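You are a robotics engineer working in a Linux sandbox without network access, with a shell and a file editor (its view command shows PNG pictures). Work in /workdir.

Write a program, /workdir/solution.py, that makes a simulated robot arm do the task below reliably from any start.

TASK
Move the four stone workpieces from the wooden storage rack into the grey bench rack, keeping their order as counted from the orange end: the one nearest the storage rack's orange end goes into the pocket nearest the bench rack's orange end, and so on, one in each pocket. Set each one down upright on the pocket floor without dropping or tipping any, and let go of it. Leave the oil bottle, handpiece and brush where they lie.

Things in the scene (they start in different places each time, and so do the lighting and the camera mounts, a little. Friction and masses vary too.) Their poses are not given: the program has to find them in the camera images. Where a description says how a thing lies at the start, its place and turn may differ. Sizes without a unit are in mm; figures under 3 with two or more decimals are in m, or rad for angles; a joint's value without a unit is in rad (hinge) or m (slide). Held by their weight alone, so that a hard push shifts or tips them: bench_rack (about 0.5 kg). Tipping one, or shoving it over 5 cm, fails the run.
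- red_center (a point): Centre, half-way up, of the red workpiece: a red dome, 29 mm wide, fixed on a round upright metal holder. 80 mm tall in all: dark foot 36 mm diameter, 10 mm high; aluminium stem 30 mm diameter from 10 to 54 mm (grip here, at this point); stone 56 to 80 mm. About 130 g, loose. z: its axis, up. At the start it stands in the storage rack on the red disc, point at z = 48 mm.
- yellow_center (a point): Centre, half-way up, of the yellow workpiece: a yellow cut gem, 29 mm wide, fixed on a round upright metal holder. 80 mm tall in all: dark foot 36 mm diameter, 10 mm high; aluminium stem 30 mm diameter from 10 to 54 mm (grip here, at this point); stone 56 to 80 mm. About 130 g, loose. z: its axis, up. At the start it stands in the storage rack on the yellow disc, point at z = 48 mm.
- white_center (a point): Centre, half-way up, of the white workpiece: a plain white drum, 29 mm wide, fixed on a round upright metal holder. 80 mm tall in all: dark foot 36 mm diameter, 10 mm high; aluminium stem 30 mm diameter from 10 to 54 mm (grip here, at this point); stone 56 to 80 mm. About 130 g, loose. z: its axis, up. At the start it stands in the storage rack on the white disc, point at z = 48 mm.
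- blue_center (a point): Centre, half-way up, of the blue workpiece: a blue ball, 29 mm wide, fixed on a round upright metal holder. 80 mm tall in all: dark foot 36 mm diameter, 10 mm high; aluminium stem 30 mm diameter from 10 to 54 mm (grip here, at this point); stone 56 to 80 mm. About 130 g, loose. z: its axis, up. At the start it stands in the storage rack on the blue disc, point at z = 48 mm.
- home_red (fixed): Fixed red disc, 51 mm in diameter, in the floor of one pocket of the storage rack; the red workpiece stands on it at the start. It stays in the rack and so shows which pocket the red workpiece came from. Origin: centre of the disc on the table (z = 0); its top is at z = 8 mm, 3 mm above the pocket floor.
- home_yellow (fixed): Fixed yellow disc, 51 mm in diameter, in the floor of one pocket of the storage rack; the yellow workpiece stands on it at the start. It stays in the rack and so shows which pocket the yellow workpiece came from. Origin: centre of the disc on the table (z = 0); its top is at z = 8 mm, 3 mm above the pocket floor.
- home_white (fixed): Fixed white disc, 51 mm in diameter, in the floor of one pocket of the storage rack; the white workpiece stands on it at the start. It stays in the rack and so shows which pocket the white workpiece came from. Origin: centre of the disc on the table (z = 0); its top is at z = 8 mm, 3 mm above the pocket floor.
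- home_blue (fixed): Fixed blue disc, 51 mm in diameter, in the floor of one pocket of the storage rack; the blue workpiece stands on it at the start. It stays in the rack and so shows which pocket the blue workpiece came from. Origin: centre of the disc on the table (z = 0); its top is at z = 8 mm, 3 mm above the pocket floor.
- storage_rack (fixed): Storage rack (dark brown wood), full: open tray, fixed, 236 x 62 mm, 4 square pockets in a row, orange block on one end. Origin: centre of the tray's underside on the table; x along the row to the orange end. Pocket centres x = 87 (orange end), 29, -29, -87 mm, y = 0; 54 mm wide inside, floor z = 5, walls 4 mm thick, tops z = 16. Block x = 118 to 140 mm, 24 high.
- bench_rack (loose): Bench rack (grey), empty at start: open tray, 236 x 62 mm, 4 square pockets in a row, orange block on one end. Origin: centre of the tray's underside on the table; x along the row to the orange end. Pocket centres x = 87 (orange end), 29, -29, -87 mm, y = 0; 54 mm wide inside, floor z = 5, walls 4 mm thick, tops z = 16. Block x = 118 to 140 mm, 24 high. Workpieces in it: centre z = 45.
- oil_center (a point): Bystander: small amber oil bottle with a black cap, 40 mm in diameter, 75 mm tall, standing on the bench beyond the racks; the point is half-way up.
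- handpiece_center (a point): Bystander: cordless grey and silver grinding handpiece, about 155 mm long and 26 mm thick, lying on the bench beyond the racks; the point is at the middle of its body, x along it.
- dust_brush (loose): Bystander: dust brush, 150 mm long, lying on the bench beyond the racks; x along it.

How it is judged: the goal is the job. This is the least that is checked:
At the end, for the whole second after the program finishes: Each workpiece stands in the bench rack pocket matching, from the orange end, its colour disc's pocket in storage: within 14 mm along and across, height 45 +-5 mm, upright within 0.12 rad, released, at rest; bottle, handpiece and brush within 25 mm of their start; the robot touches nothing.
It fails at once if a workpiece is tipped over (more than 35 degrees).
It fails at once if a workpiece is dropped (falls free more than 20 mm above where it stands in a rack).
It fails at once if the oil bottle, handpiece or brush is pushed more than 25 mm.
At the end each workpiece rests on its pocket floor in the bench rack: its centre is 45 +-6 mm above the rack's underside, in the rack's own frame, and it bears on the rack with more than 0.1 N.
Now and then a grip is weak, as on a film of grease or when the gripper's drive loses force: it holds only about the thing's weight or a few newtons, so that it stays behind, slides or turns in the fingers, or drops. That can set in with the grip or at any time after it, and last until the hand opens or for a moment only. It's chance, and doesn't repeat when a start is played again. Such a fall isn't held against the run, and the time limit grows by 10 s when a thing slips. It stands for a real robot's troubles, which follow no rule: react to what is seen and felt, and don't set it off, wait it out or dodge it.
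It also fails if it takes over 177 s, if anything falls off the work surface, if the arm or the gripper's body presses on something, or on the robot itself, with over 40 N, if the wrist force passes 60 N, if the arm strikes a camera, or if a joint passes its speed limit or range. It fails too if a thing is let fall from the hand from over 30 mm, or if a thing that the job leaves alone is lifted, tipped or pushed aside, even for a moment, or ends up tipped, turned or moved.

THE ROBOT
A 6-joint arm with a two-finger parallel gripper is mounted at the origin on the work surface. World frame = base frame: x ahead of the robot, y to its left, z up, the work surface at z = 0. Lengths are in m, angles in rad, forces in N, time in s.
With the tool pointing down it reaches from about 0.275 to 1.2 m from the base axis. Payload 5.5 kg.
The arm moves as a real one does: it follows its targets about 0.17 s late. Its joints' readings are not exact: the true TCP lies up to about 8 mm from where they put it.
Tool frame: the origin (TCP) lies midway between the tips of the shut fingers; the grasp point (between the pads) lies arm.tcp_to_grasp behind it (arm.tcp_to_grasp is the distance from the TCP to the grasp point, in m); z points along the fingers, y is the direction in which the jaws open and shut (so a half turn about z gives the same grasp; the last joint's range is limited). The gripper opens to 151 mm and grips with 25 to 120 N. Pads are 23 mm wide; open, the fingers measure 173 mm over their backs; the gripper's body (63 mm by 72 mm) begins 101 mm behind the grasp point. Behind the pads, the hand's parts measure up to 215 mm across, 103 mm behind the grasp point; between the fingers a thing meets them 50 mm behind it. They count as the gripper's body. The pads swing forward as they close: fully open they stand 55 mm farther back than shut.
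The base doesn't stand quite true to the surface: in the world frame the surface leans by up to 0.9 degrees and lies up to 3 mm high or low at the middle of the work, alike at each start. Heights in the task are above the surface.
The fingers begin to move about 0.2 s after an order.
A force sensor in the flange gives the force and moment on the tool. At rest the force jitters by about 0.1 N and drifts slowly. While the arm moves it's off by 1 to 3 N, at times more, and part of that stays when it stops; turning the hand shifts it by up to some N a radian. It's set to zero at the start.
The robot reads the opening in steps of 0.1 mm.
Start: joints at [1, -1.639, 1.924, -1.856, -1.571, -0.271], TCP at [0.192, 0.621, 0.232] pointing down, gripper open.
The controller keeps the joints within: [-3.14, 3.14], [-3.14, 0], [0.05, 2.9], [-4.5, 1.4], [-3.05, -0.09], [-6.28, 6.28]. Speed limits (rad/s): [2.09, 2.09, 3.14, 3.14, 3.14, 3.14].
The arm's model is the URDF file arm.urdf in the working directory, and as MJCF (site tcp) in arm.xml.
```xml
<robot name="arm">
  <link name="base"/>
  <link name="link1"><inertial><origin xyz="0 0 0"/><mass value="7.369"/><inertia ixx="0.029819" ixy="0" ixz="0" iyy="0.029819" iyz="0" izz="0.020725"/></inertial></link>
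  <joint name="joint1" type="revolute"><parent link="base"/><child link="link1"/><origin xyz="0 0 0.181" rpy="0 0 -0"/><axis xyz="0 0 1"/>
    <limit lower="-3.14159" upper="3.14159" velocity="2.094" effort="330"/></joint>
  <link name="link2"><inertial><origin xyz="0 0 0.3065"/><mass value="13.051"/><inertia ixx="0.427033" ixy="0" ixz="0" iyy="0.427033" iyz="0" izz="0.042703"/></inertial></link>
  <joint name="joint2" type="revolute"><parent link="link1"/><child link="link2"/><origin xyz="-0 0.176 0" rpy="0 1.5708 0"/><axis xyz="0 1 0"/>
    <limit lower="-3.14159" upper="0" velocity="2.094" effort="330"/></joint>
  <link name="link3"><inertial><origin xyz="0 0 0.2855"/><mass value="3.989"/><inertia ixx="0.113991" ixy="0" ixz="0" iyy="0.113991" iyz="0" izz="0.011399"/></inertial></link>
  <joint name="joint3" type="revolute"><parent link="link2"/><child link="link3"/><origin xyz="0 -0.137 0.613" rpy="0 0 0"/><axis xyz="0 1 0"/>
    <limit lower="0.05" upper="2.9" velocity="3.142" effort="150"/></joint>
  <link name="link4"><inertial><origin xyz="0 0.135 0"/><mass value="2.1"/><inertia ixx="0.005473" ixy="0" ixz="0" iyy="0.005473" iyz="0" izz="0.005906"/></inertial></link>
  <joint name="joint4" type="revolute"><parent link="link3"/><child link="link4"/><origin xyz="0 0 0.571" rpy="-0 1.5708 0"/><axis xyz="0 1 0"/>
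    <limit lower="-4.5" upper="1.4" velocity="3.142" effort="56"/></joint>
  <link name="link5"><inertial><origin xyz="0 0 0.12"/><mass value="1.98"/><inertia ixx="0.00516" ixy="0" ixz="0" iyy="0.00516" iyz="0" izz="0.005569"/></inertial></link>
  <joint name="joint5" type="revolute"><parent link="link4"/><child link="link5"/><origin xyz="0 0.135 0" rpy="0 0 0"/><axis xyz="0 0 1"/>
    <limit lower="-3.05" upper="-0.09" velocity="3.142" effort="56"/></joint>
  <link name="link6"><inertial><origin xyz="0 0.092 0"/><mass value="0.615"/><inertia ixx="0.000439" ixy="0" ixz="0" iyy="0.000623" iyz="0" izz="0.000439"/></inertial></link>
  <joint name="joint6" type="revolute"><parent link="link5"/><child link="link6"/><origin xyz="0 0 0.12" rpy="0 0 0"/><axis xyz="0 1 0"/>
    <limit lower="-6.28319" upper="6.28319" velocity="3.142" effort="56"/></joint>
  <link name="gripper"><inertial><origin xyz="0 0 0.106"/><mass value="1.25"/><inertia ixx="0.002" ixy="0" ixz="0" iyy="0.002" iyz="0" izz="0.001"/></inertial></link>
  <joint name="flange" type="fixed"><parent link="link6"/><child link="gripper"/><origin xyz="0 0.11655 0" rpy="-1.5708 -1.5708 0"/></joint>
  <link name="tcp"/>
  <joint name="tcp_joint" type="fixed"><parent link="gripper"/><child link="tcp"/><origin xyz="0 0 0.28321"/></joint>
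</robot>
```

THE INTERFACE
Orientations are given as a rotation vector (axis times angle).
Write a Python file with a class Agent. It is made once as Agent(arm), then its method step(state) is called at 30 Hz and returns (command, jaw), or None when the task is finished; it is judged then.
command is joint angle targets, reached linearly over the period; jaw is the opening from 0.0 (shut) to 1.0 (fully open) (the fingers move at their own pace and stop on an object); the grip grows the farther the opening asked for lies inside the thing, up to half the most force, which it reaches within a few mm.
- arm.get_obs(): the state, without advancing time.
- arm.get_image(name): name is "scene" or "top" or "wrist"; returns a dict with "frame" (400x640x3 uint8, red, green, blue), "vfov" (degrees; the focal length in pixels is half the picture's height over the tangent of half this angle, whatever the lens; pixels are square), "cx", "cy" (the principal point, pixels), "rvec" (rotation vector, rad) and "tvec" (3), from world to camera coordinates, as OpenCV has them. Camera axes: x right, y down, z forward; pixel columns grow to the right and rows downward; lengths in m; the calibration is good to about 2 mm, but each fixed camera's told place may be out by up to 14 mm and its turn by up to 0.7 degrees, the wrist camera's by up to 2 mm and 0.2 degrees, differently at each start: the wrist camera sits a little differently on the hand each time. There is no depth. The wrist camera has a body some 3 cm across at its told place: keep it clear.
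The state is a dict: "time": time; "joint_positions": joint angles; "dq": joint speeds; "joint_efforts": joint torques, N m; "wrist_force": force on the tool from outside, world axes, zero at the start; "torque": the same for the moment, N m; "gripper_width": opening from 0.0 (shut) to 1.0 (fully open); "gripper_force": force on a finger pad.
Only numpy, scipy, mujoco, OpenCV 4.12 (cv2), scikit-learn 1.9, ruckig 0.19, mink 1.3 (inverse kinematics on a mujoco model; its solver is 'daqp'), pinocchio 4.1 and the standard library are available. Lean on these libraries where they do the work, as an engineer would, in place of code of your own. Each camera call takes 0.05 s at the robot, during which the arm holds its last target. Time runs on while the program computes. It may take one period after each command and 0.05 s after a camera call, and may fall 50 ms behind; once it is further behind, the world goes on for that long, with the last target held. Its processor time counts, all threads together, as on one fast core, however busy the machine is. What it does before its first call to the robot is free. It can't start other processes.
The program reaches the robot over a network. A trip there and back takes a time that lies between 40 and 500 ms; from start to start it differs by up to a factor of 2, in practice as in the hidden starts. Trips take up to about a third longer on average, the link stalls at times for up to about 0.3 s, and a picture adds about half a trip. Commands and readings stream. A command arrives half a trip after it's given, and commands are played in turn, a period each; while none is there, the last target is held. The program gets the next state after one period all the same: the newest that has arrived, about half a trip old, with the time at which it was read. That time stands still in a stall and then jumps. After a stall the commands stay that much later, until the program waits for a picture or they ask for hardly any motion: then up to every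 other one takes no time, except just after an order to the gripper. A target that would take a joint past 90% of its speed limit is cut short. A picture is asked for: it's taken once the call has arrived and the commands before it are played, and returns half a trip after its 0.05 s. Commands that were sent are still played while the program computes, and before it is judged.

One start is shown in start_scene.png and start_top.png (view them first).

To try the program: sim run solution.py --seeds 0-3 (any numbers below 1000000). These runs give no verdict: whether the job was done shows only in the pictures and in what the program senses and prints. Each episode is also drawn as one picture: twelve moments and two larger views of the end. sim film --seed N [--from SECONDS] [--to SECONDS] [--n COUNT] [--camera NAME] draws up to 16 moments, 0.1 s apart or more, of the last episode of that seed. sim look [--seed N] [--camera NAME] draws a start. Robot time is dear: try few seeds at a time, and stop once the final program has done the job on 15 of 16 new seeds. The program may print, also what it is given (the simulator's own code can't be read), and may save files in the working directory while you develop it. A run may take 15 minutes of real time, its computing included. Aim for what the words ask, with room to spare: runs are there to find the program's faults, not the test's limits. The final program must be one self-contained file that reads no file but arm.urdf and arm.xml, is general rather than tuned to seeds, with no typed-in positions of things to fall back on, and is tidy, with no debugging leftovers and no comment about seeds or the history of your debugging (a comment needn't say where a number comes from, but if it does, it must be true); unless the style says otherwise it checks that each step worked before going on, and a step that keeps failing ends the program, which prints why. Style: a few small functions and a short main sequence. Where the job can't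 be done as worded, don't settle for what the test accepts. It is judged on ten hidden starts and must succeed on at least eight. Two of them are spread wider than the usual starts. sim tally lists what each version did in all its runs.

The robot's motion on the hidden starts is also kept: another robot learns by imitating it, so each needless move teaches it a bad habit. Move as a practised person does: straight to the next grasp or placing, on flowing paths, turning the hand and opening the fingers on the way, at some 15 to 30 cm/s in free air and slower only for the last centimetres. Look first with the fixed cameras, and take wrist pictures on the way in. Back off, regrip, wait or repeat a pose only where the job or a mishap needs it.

View /workdir/start_scene.png

View /workdir/start_top.png

```bash
cd /workdir; ls -la; cat arm.xml; sim --help; sim run --help; sim film --help; sim look --help; nproc
```

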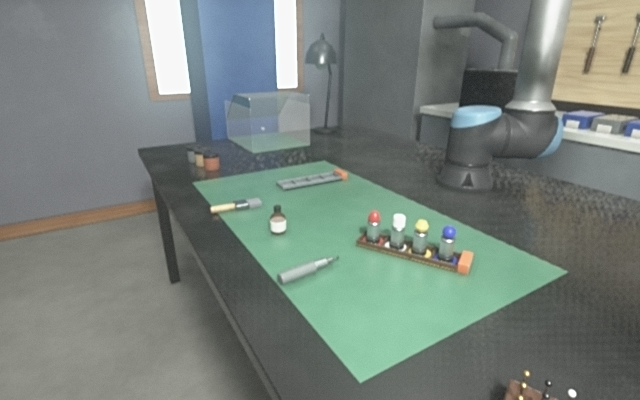

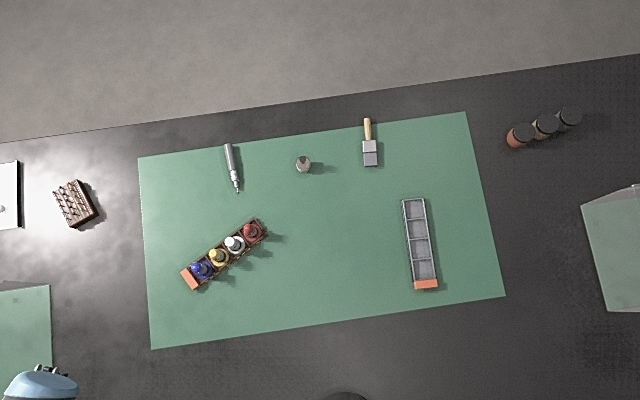

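```text
total 676
drwxr-xr-x  3 agent agent   4096 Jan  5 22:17 .
drwxr-xr-x 23 root  root    4096 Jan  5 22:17 ..
-rw-r--r--  1 agent agent   2863 Jan  1  1970 arm.urdf
-rw-r--r--  1 agent agent   1917 Jan  1  1970 arm.xml
drwxr-xr-x  2 agent agent   4096 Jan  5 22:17 pics
-rw-r--r--  1 agent agent 320440 Jan  1  1970 start_scene.png
-rw-r--r--  1 agent agent 344386 Jan  1  1970 start_top.png
<mujoco model="arm">
  <compiler angle="radian" eulerseq="XYZ"/>
  <worldbody>
    <body name="link1" pos="0 0 0.181" euler="0 0 -0">
      <joint name="joint1" axis="0 0 1" range="-3.14159 3.14159" armature="7.42"/>
      <inertial pos="0 0 0" mass="7.369" fullinertia="0.029819 0.029819 0.020725 0 0 0"/>
      <body name="link2" pos="-0 0.176 0" euler="0 1.5708 0">
        <joint name="joint2" axis="0 1 0" range="-3.14159 0" armature="7.43"/>
        <inertial pos="0 0 0.3065" mass="13.051" fullinertia="0.427033 0.427033 0.042703 0 0 0"/>
        <body name="link3" pos="0 -0.137 0.613" euler="0 0 0">
          <joint name="joint3" axis="0 1 0" range="0.05 2.9" armature="2.79"/>
          <inertial pos="0 0 0.2855" mass="3.989" fullinertia="0.113991 0.113991 0.011399 0 0 0"/>
          <body name="link4" pos="0 0 0.571" euler="-0 1.5708 0">
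            <joint name="joint4" axis="0 1 0" range="-4.5 1.4" armature="0.85"/>
            <inertial pos="0 0.135 0" mass="2.1" fullinertia="0.005473 0.005473 0.005906 0 0 0"/>
            <body name="link5" pos="0 0.135 0" euler="0 0 0">
              <joint name="joint5" axis="0 0 1" range="-3.05 -0.09" armature="0.842"/>
              <inertial pos="0 0 0.12" mass="1.98" fullinertia="0.00516 0.00516 0.005569 0 0 0"/>
              <body name="link6" pos="0 0 0.12" euler="0 0 0">
                <joint name="joint6" axis="0 1 0" range="-6.28319 6.28319" armature="0.833"/>
                <inertial pos="0 0.092 0" mass="0.615" fullinertia="0.000439 0.000623 0.000439 0 0 0"/>
                <body name="gripper" pos="0 0.11655 0" euler="-1.5708 -1.5708 0">
                  <inertial pos="0 0 0.106" mass="1.25" diaginertia="0.002 0.002 0.001"/>
                  <site name="tcp" pos="0 0 0.28321"/>
                </body>
              </body>
            </body>
          </body>
        </body>
      </body>
    </body>
  </worldbody>
</mujoco>usage: sim [-h] {run,look,film,tally} ...

positional arguments:
  {run,look,film,tally}

options:
  -h, --help            show this help message and exit
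usage: sim run [-h] [--seeds SEEDS] [--film] program

positional arguments:
  program

options:
  -h, --help     show this help message and exit
  --seeds SEEDS
  --film
usage: sim film [-h] [--seed SEED] [--from START] [--to STOP] [--n N]
                [--camera CAMERA]

options:
  -h, --help       show this help message and exit
  --seed SEED
  --from START
  --to STOP
  --n N
  --camera CAMERA
usage: sim look [-h] [--seed SEED] [--camera CAMERA]

options:
  -h, --help       show this help message and exit
  --seed SEED
  --camera CAMERA
4
```

```bash
cd /workdir; for s in 1 2 3 4 5 6; do sim look --seed $s --camera top; done; sim look --seed 1 --camera wrist; sim look --seed 2; ls pics; sim tally
```

```text
picture: /workdir/pics/look_1.png
picture: /workdir/pics/look_2.png
picture: /workdir/pics/look_3.png
picture: /workdir/pics/look_4.png
picture: /workdir/pics/look_5.png
picture: /workdir/pics/look_6.png
picture: /workdir/pics/look_7.png
picture: /workdir/pics/look_8.png
look_1.png
look_2.png
look_3.png
look_4.png
look_5.png
look_6.png
look_7.png
look_8.png
no runs yet
```

```bash
cd /workdir; python -c "
import cv2,numpy as np
I=[cv2.imread(f'pics/look_{i}.png') for i in range(1,9)]
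print([i.shape for i in I])
I=[cv2.resize(i,(640,400)) for i in I]
cv2.imwrite('m.png',np.vstack([np.hstack(I[k:k+2]) for k in range(0,8,2)]))"
```

View /workdir/m.png

```text
[(400, 640, 3), (400, 640, 3), (400, 640, 3), (400, 640, 3), (400, 640, 3), (400, 640, 3), (400, 640, 3), (400, 640, 3)]
```

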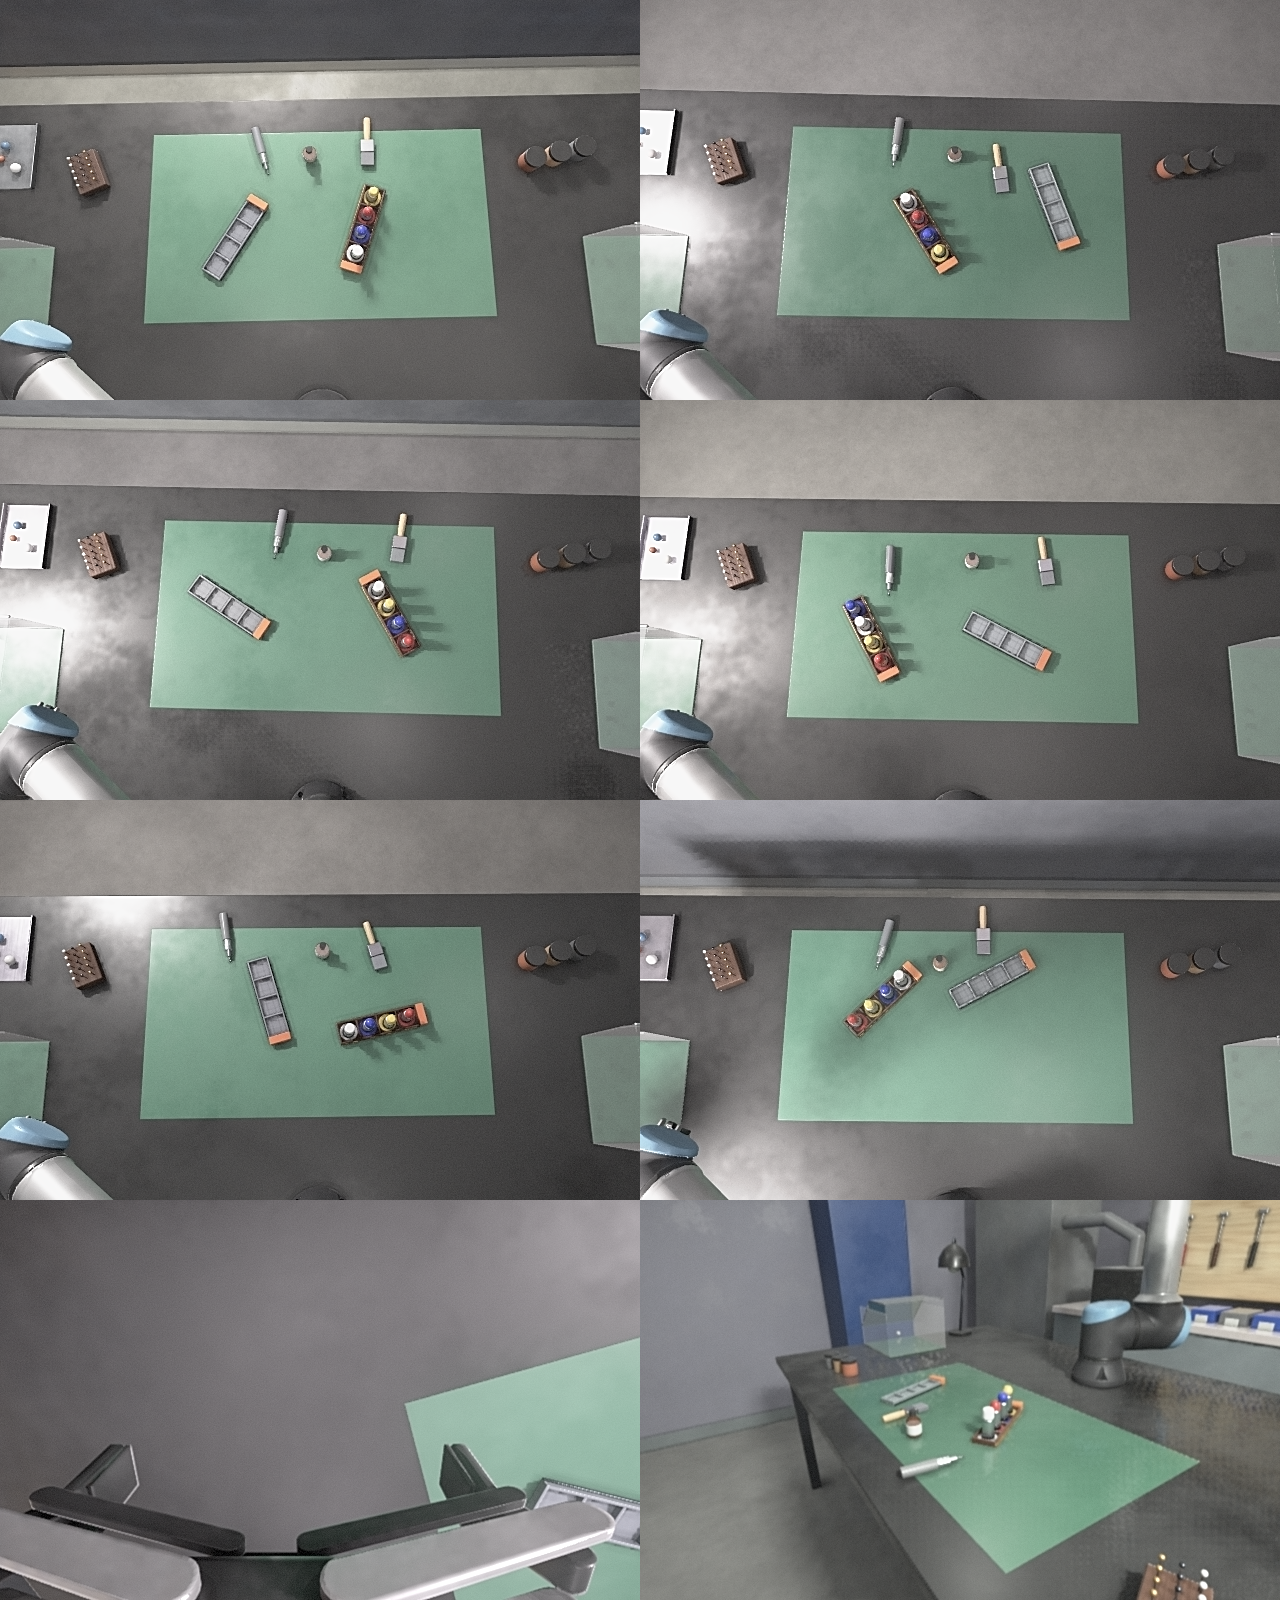

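```bash
cd /workdir; mkdir -p d; cat > probe0.py <<'E'
import numpy as np, pickle, time
class Agent:
    def __init__(s,arm): s.arm=arm
    def step(s,st):
        o={n:s.arm.get_image(n) for n in('top','scene','wrist')}
        o['st']=st
        print(s.arm.tcp_to_grasp,[a for a in dir(s.arm) if a[0]!='_'],st, s.arm.get_obs()['time'])
        for n in('top','scene','wrist'): print(n,{k:np.round(v,4) for k,v in o[n].items() if k!='frame'})
        pickle.dump(o,open('d/start_%d.pkl'%(int(o['top']['frame'].sum())),'wb'))
E
sim run probe0.py --seeds 0-11 | cut -c1-900 | head -40; ls d
```

```text
seed 0: ran (2.24 s)
  peaks (forces smoothed over 0.04 s; joint_speed as a share of its limit): {'wrist_N': 0.06, 'joint_speed': 0.0}
  printed:
    0.018 ['PlanningError', 'get_image', 'get_obs', 'tcp_to_grasp'] {'time': 0.0, 'joint_positions': array([ 0.99999604, -1.63870201,  1.92420771, -1.8562986 , -1.5707995 ,
           -0.27101051]), 'dq': array([ 2.67800236e-04, -3.67762719e-05, -1.30332383e-03, -2.44205793e-04,
           -8.72710302e-04, -1.71519893e-04]), 'joint_efforts': array([ 5.58769191e-01, -4.08747022e+01, -4.69734722e+01, -4.53504263e+00,
            2.25183990e-02,  2.11216653e-02]), 'wrist_force': array([0., 0., 0.]), 'torque': array([-3.66622527e-05, -5.15849608e-04,  3.12042793e-04]), 'gripper_force': 0.0, 'gripper_width': 1.0001591511936339} 0.85
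    top {'vfov': np.float64(45.4826), 'cx': np.float64(325.4108), 'cy': np.float64(207.607), 'rvec': array([ 2.1057, -2.1328,  0.2129]), 'tvec': array([-0.0195,  0.5939,  1.2731])}
    scene {'vfov': np.float64(57.2634), 'cx': np.float64(316.5065), 'cy': np.float64(200.0797), 'rvec': array([ 0.6565,  2.3059, -1.5113]), 'tvec': array([ 0.4906, -0.0659,  1.3463])}
    wrist {'vfov': np.float64(54.1794), 'cx': np.float64(319.7366), 'cy': np.float64(197.9195), 'rvec': array([-2.7413,  0.4143,  0.0789]), 'tvec': array([-0.0147,  0.5324,  0.6968])}
seed 1: ran (2.71 s)
  peaks (forces smoothed over 0.04 s; joint_speed as a share of its limit): {'wrist_N': 0.06, 'joint_speed': 0.0}
  printed:
    0.018 ['PlanningError', 'get_image', 'get_obs', 'tcp_to_grasp'] {'time': 0.0, 'joint_positions': array([ 1.00000095, -1.63869751,  1.92420086, -1.85630349, -1.57079811,
           -0.27099752]), 'dq': array([-0.00038599,  0.0004241 , -0.00116388,  0.00010993,  0.00094657,
            0.00065341]), 'joint_efforts': array([  0.57021958, -40.94394262, -46.94733843,  -4.52720107,
             0.08086703,   0.04917199]), 'wrist_force': array([0., 0., 0.]), 'torque': array([0.00597899, 0.00398576, 0.00225295]), 'gripper_force': 0.0, 'gripper_width': 1.0001591511936339} 1.2417
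    top {'vfov': np.float64(45.4826), 'cx': np.float64(325.4108), 'cy': np.float64(207.607), 'rvec': array([ 2.0889, -2.1319,  0.2092]), 'tvec': array([0.0111, 0.5793, 1.2883])}
    scene {'vfov': np.float64(57.2634), 'cx': np.float64(316.5065), 'cy': np.float64(200.0797), 'rvec': array([ 0.673 ,  2.2811, -1.5288]), 'tvec': array([ 0.4912, -0.0842,  1.3235])}
    wrist {'vfov': np.float64(54.1794), 'cx': np.float64(319.7366), 'cy': np.float64(197.9195), 'rvec': array([-2.7413,  0.4143,  0.0789]), 'tvec': array([-0.0147,  0.5324,  0.6968])}
seed 2: ran (2.4 s)
  peaks (forces smoothed over 0.04 s; joint_speed as a share of its limit): {'wrist_N': 0.06, 'joint_speed': 0.0}
  printed:
    0.018 ['PlanningError', 'get_image', 'get_obs', 'tcp_to_grasp'] {'time': 0.0, 'joint_positions': array([ 1.00000757, -1.63869734,  1.92420402, -1.85629905, -1.57080345,
           -0.27099358]), 'dq': array([-0.00050388, -0.00016618,  0.00024467,  0.00049039,  0.00048847,
           -0.0008667 ]), 'joint_efforts': array([ 5.58958879e-01, -4.09904868e+01, -4.69755357e+01, -4.53609526e+00,
            2.73096046e-02, -3.80346778e-02]), 'wrist_force': array([0., 0., 0.]), 'torque': array([-9.17842844e-05,  8.68616662e-04,  6.55018137e-04]), 'gripper_force': 0.0, 'gripper_width': 1.0001591511936339} 1.0
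    top {'vfov': np.float64(45.4826), 'cx': np.float64(325.4108), 'cy': np.float64(207.607), 'rvec': array([ 2.1399, -2.1074,  0.242 ]), 'tvec': array([-0.0319,  0.5997,  1.2985])}
    scene {'vfov': np.float64(57.2634), 'cx': np.float64(316.5065), 'cy': np.float64(200.0797), 'rvec': array([ 0.6903,  2.3042, -1.5449]), 'tvec': array([ 0.5098, -0.0968,  1.3511])}
    wrist {'vfov': np.float64(54.1794), 'cx': np.float64(319.7366), 'cy': np.float64(197.9195), 'rvec': array([-2.7413,  0.4143,  0.0789]), 'tvec': array([-0.0147,  0.5324,  0.6968])}
seed 3: ran (2.36 s)
  peaks (forces smoothed over 0.04 s; joint_speed as a share of its limit): {'wrist_N': 0.06, 'joint_speed': 0.0}
  printed:
    0.018 ['PlanningError', 'get_image', 'get_obs', 'tcp_to_grasp'] {'time': 0.0, 'joint_positions': array([ 1.0000028 , -1.63869822,  1.92419911, -1.85629961, -1.5707915 ,
           -0.27100011]), 'dq': array([-0.00065958,  0.00072981, -0.00025308,  0.00067858, -0.00027116,
           -0.00064468]), 'joint_efforts': array([ 5.14765038e-01, -4.10686857e+01, -4.69874314e+01, -4.47685617e+00,
            5.22264856e-02, -7.57149299e-03]), 'wrist_force': array([0., 0., 0.]), 'torque': array([-0.00470693,  0.00073723,  0.00358821]), 'gripper_force': 0.0, 'gripper_width': 1.0001591511936339} 0.9583
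    top {'vfov': np.float64(45.4826), 'cx': np.float64(325.4108), 'cy': np.float64(207.607), 'rvec': array([ 2.155 , -2.1048,  0.1859]), 'tvec': array([-0.0209,  0.5722,  1.3135])}
    scene {'vfov': np.float64(57.2634), 'cx': np.float64(316.5065), 'cy': np.float64(200.0797), 'rvec': array([ 0.6784,  2.2993, -1.5397]), 'tvec': array([ 0.5143, -0.0826,  1.3442])}
    wrist {'vfov': np.float64(54.1794), 'cx': np.float64(319.7366), 'cy': np.float64(197.9195), 'rvec': array([-2.7413,  0.4143,  0.0789]), 'tvec': array([-0.0147,  0.5324,  0.6968])}
start_100633449.pkl
start_103719700.pkl
start_104984311.pkl
start_84480426.pkl
start_85404060.pkl
start_88329402.pkl
start_88462994.pkl
start_89949164.pkl
start_91298298.pkl
start_96020571.pkl
start_99157279.pkl
start_99440038.pkl
```

```bash
cd /workdir; cat > a.py <<'E'
import numpy as np,pickle,glob,cv2,mujoco,os
np.set_printoptions(precision=4,suppress=True)
m=mujoco.MjModel.from_xml_path('arm.xml');d=mujoco.MjData(m)
T=[]
for f in sorted(glob.glob('d/start*'),key=os.path.getmtime):
    o=pickle.load(open(f,'rb'))
    d.qpos[:]=o['st']['joint_positions'];mujoco.mj_kinematics(m,d)
    p=d.site_xpos[0];R=d.site_xmat[0].reshape(3,3)
    for n in('top','scene','wrist'):
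        Rc=cv2.Rodrigues(o[n]['rvec'])[0];c=-Rc.T@o[n]['tvec']
        print(n,c,end=' ')
    print(R.T@(c-p))
    im=o['top'];Rc=cv2.Rodrigues(im['rvec'])[0];F=200/np.tan(np.radians(im['vfov']/2))
    X,Y=np.meshgrid(np.arange(1.0,.3,-.002),np.arange(.55,-.55,-.002),indexing='ij')
    P=np.stack([X,Y,0*X+.016],-1)@Rc.T+im['tvec']
    T.append(cv2.remap(im['frame'][...,::-1].copy(),(P[...,0]/P[...,2]*F+im['cx']).astype('f'),(P[...,1]/P[...,2]*F+im['cy']).astype('f'),cv2.INTER_CUBIC))
print(p,R);Rc=cv2.Rodrigues(o['wrist']['rvec'])[0];print(R.T@Rc.T)
cv2.imwrite('m.png',np.vstack([np.hstack(T[k:k+3]) for k in range(0,12,3)]))
E
python a.py
```

View /workdir/m.png

```text
top [ 0.3358 -0.0106  1.3929] scene [1.1049 0.808  0.4524] wrist [0.2359 0.7115 0.4553] [ 0.0994  0.0152 -0.2233]
top [0.3237 0.0057 1.3936] scene [1.1031 0.8216 0.4505] wrist [0.2359 0.7115 0.4553] [ 0.0994  0.0152 -0.2233]
top [ 0.3054 -0.0074  1.3792] scene [1.0929 0.7899 0.4266] wrist [0.2359 0.7115 0.4553] [ 0.0994  0.0152 -0.2233]
top [ 0.3329 -0.0211  1.3648] scene [1.0861 0.809  0.4725] wrist [0.2359 0.7115 0.4553] [ 0.0994  0.0152 -0.2233]
top [ 0.3081 -0.0217  1.3791] scene [1.1016 0.8306 0.4588] wrist [0.2359 0.7115 0.4553] [ 0.0994  0.0152 -0.2233]
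top [ 0.3431 -0.0222  1.3776] scene [1.0898 0.8099 0.464 ] wrist [0.2359 0.7115 0.4553] [ 0.0994  0.0152 -0.2233]
top [0.3196 0.0018 1.3692] scene [1.0965 0.8018 0.4552] wrist [0.2359 0.7115 0.4553] [ 0.0994  0.0152 -0.2233]
top [ 0.3003 -0.0211  1.3652] scene [1.0787 0.7984 0.4284] wrist [0.2359 0.7115 0.4553] [ 0.0994  0.0152 -0.2233]
top [ 0.3468 -0.0245  1.3915] scene [1.0894 0.8211 0.4545] wrist [0.2359 0.7115 0.4553] [ 0.0994  0.0152 -0.2233]
top [ 0.3249 -0.0063  1.388 ] scene [1.0891 0.8203 0.4415] wrist [0.2359 0.7115 0.4553] [ 0.0994  0.0152 -0.2233]
top [ 0.3413 -0.0054  1.3821] scene [1.1245 0.8129 0.4282] wrist [0.2359 0.7115 0.4553] [ 0.0994  0.0152 -0.2233]
top [ 0.312  -0.0183  1.3931] scene [1.0796 0.8275 0.4514] wrist [0.2359 0.7115 0.4553] [ 0.0994  0.0152 -0.2233]
[0.192 0.621 0.232] [[ 0.2953  0.9554  0.    ]
 [ 0.9554 -0.2953  0.    ]
 [ 0.      0.     -1.    ]]
[[-0.0003 -0.9315 -0.3638]
 [ 1.     -0.0001 -0.0007]
 [ 0.0006 -0.3638  0.9315]]
```

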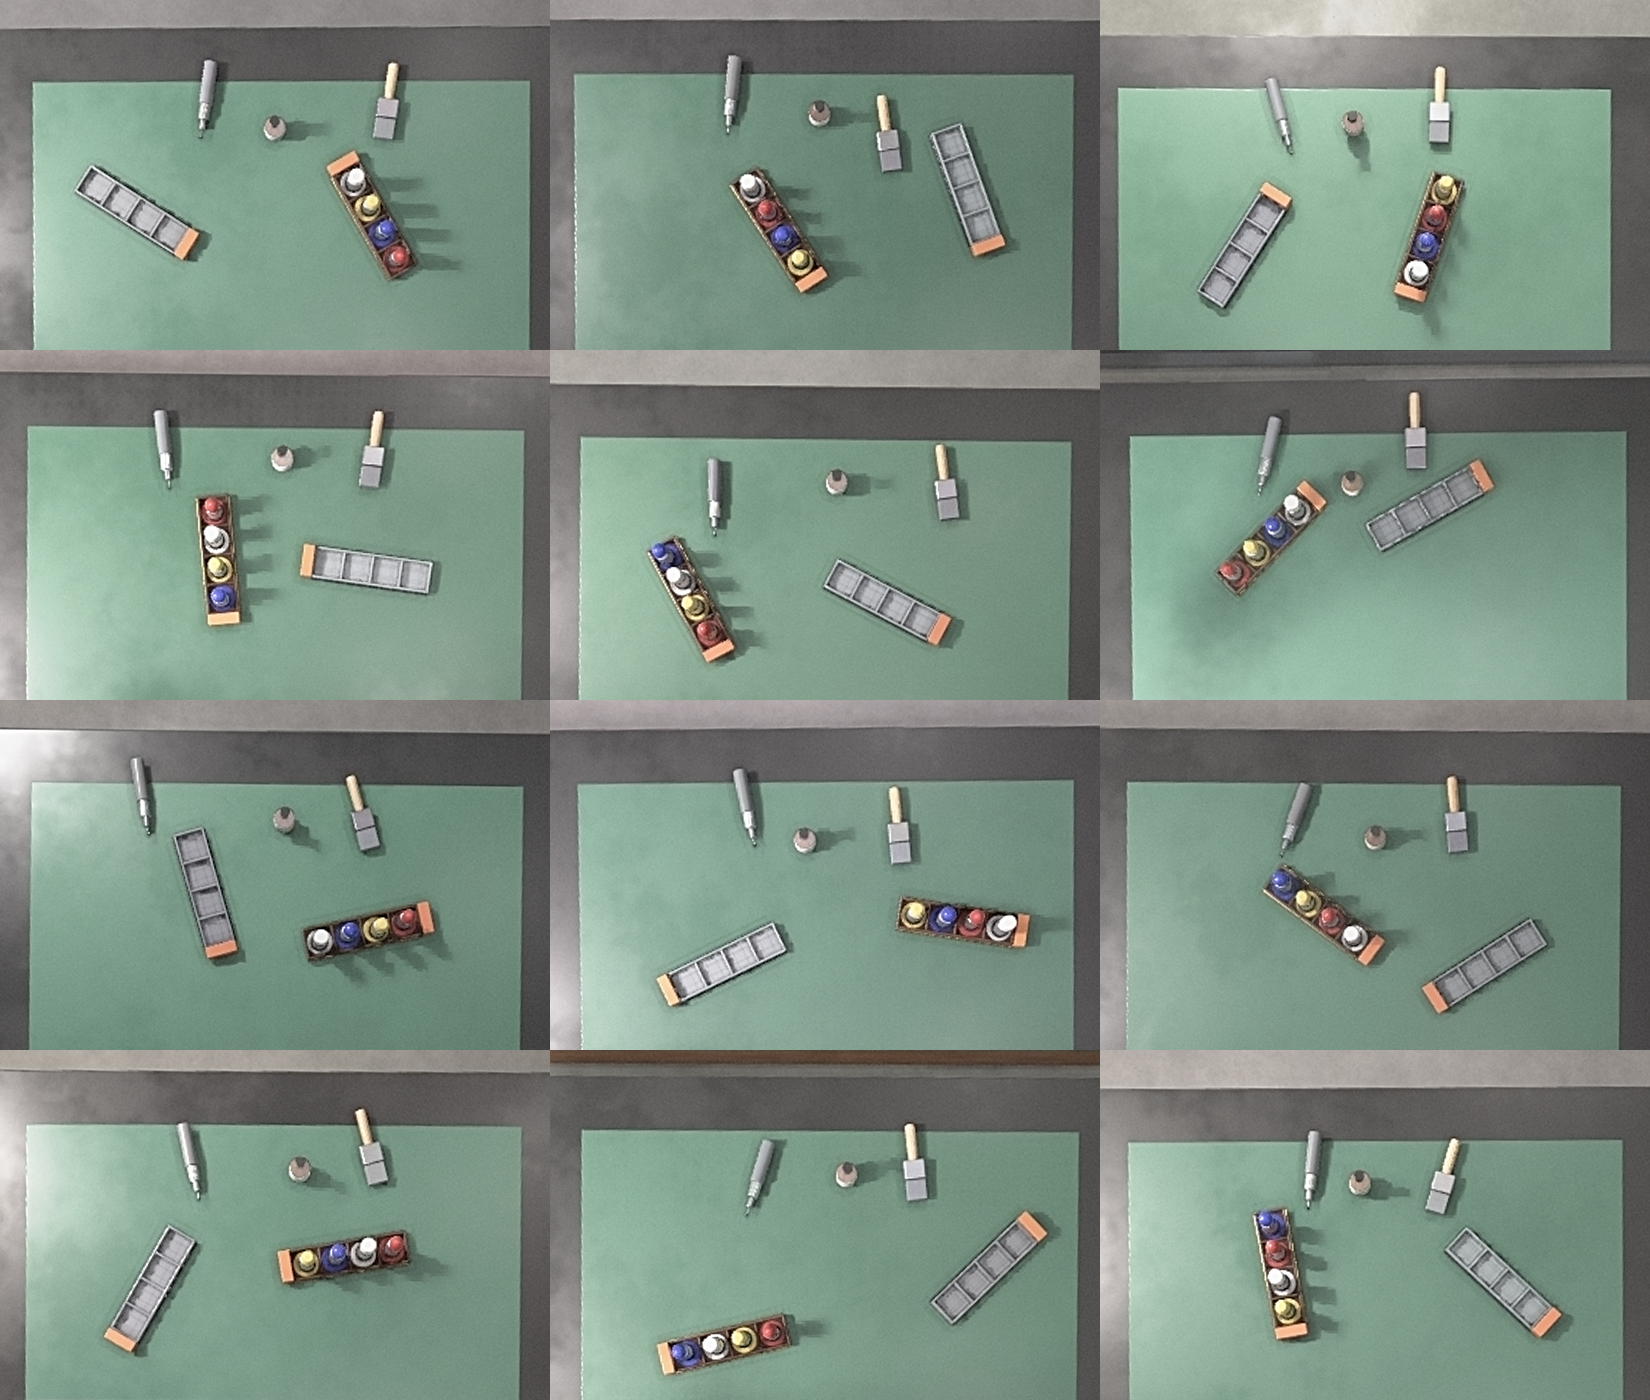

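```bash
cd /workdir; cat > a.py <<'E'
import numpy as np,pickle,glob,cv2,os
T=[]
for f in sorted(glob.glob('d/start*'),key=os.path.getmtime)[:6]:
    o=pickle.load(open(f,'rb'));fr=o['top']['frame'][110:320,140:620]
    h=cv2.cvtColor(cv2.GaussianBlur(fr,(0,0),.8),cv2.COLOR_RGB2HSV)
    m=cv2.inRange(h,(5,80,110),(17,255,255))
    m=cv2.morphologyEx(m,cv2.MORPH_OPEN,np.ones((3,3)))
    n,l,s,c=cv2.connectedComponentsWithStats(m)
    print([(int(s[i,4]),np.median(h[l==i],0).tolist()) for i in range(1,n)])
    g=fr.copy();g[m>0]=(255,0,255)
    T.append(np.hstack([fr,g])[...,::-1])
cv2.imwrite('m.png',cv2.resize(np.vstack(T[:4]),None,fx=1.8,fy=1.8))
E
python a.py
```

View /workdir/m.png

```text
[(118, [8.0, 96.5, 158.5]), (156, [11.0, 103.0, 231.5]), (139, [12.0, 99.0, 239.0])]
[(121, [7.0, 96.0, 163.0]), (172, [11.0, 104.0, 217.0]), (191, [12.0, 107.0, 228.0])]
[(44, [8.0, 93.5, 145.0]), (105, [13.0, 89.0, 244.0]), (12, [10.5, 98.0, 135.5]), (180, [12.0, 98.0, 218.5])]
[(132, [8.0, 95.0, 170.5]), (140, [15.0, 91.5, 243.0]), (63, [17.0, 88.0, 251.0])]
[(113, [7.0, 98.0, 156.0]), (16, [10.0, 122.5, 130.5]), (165, [9.0, 102.0, 223.0]), (20, [5.0, 99.0, 134.0]), (188, [11.0, 100.0, 236.0])]
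[(151, [10.0, 100.0, 198.0]), (149, [11.0, 102.0, 202.0]), (111, [7.0, 93.0, 145.0]), (9, [5.0, 83.0, 118.0])]
```

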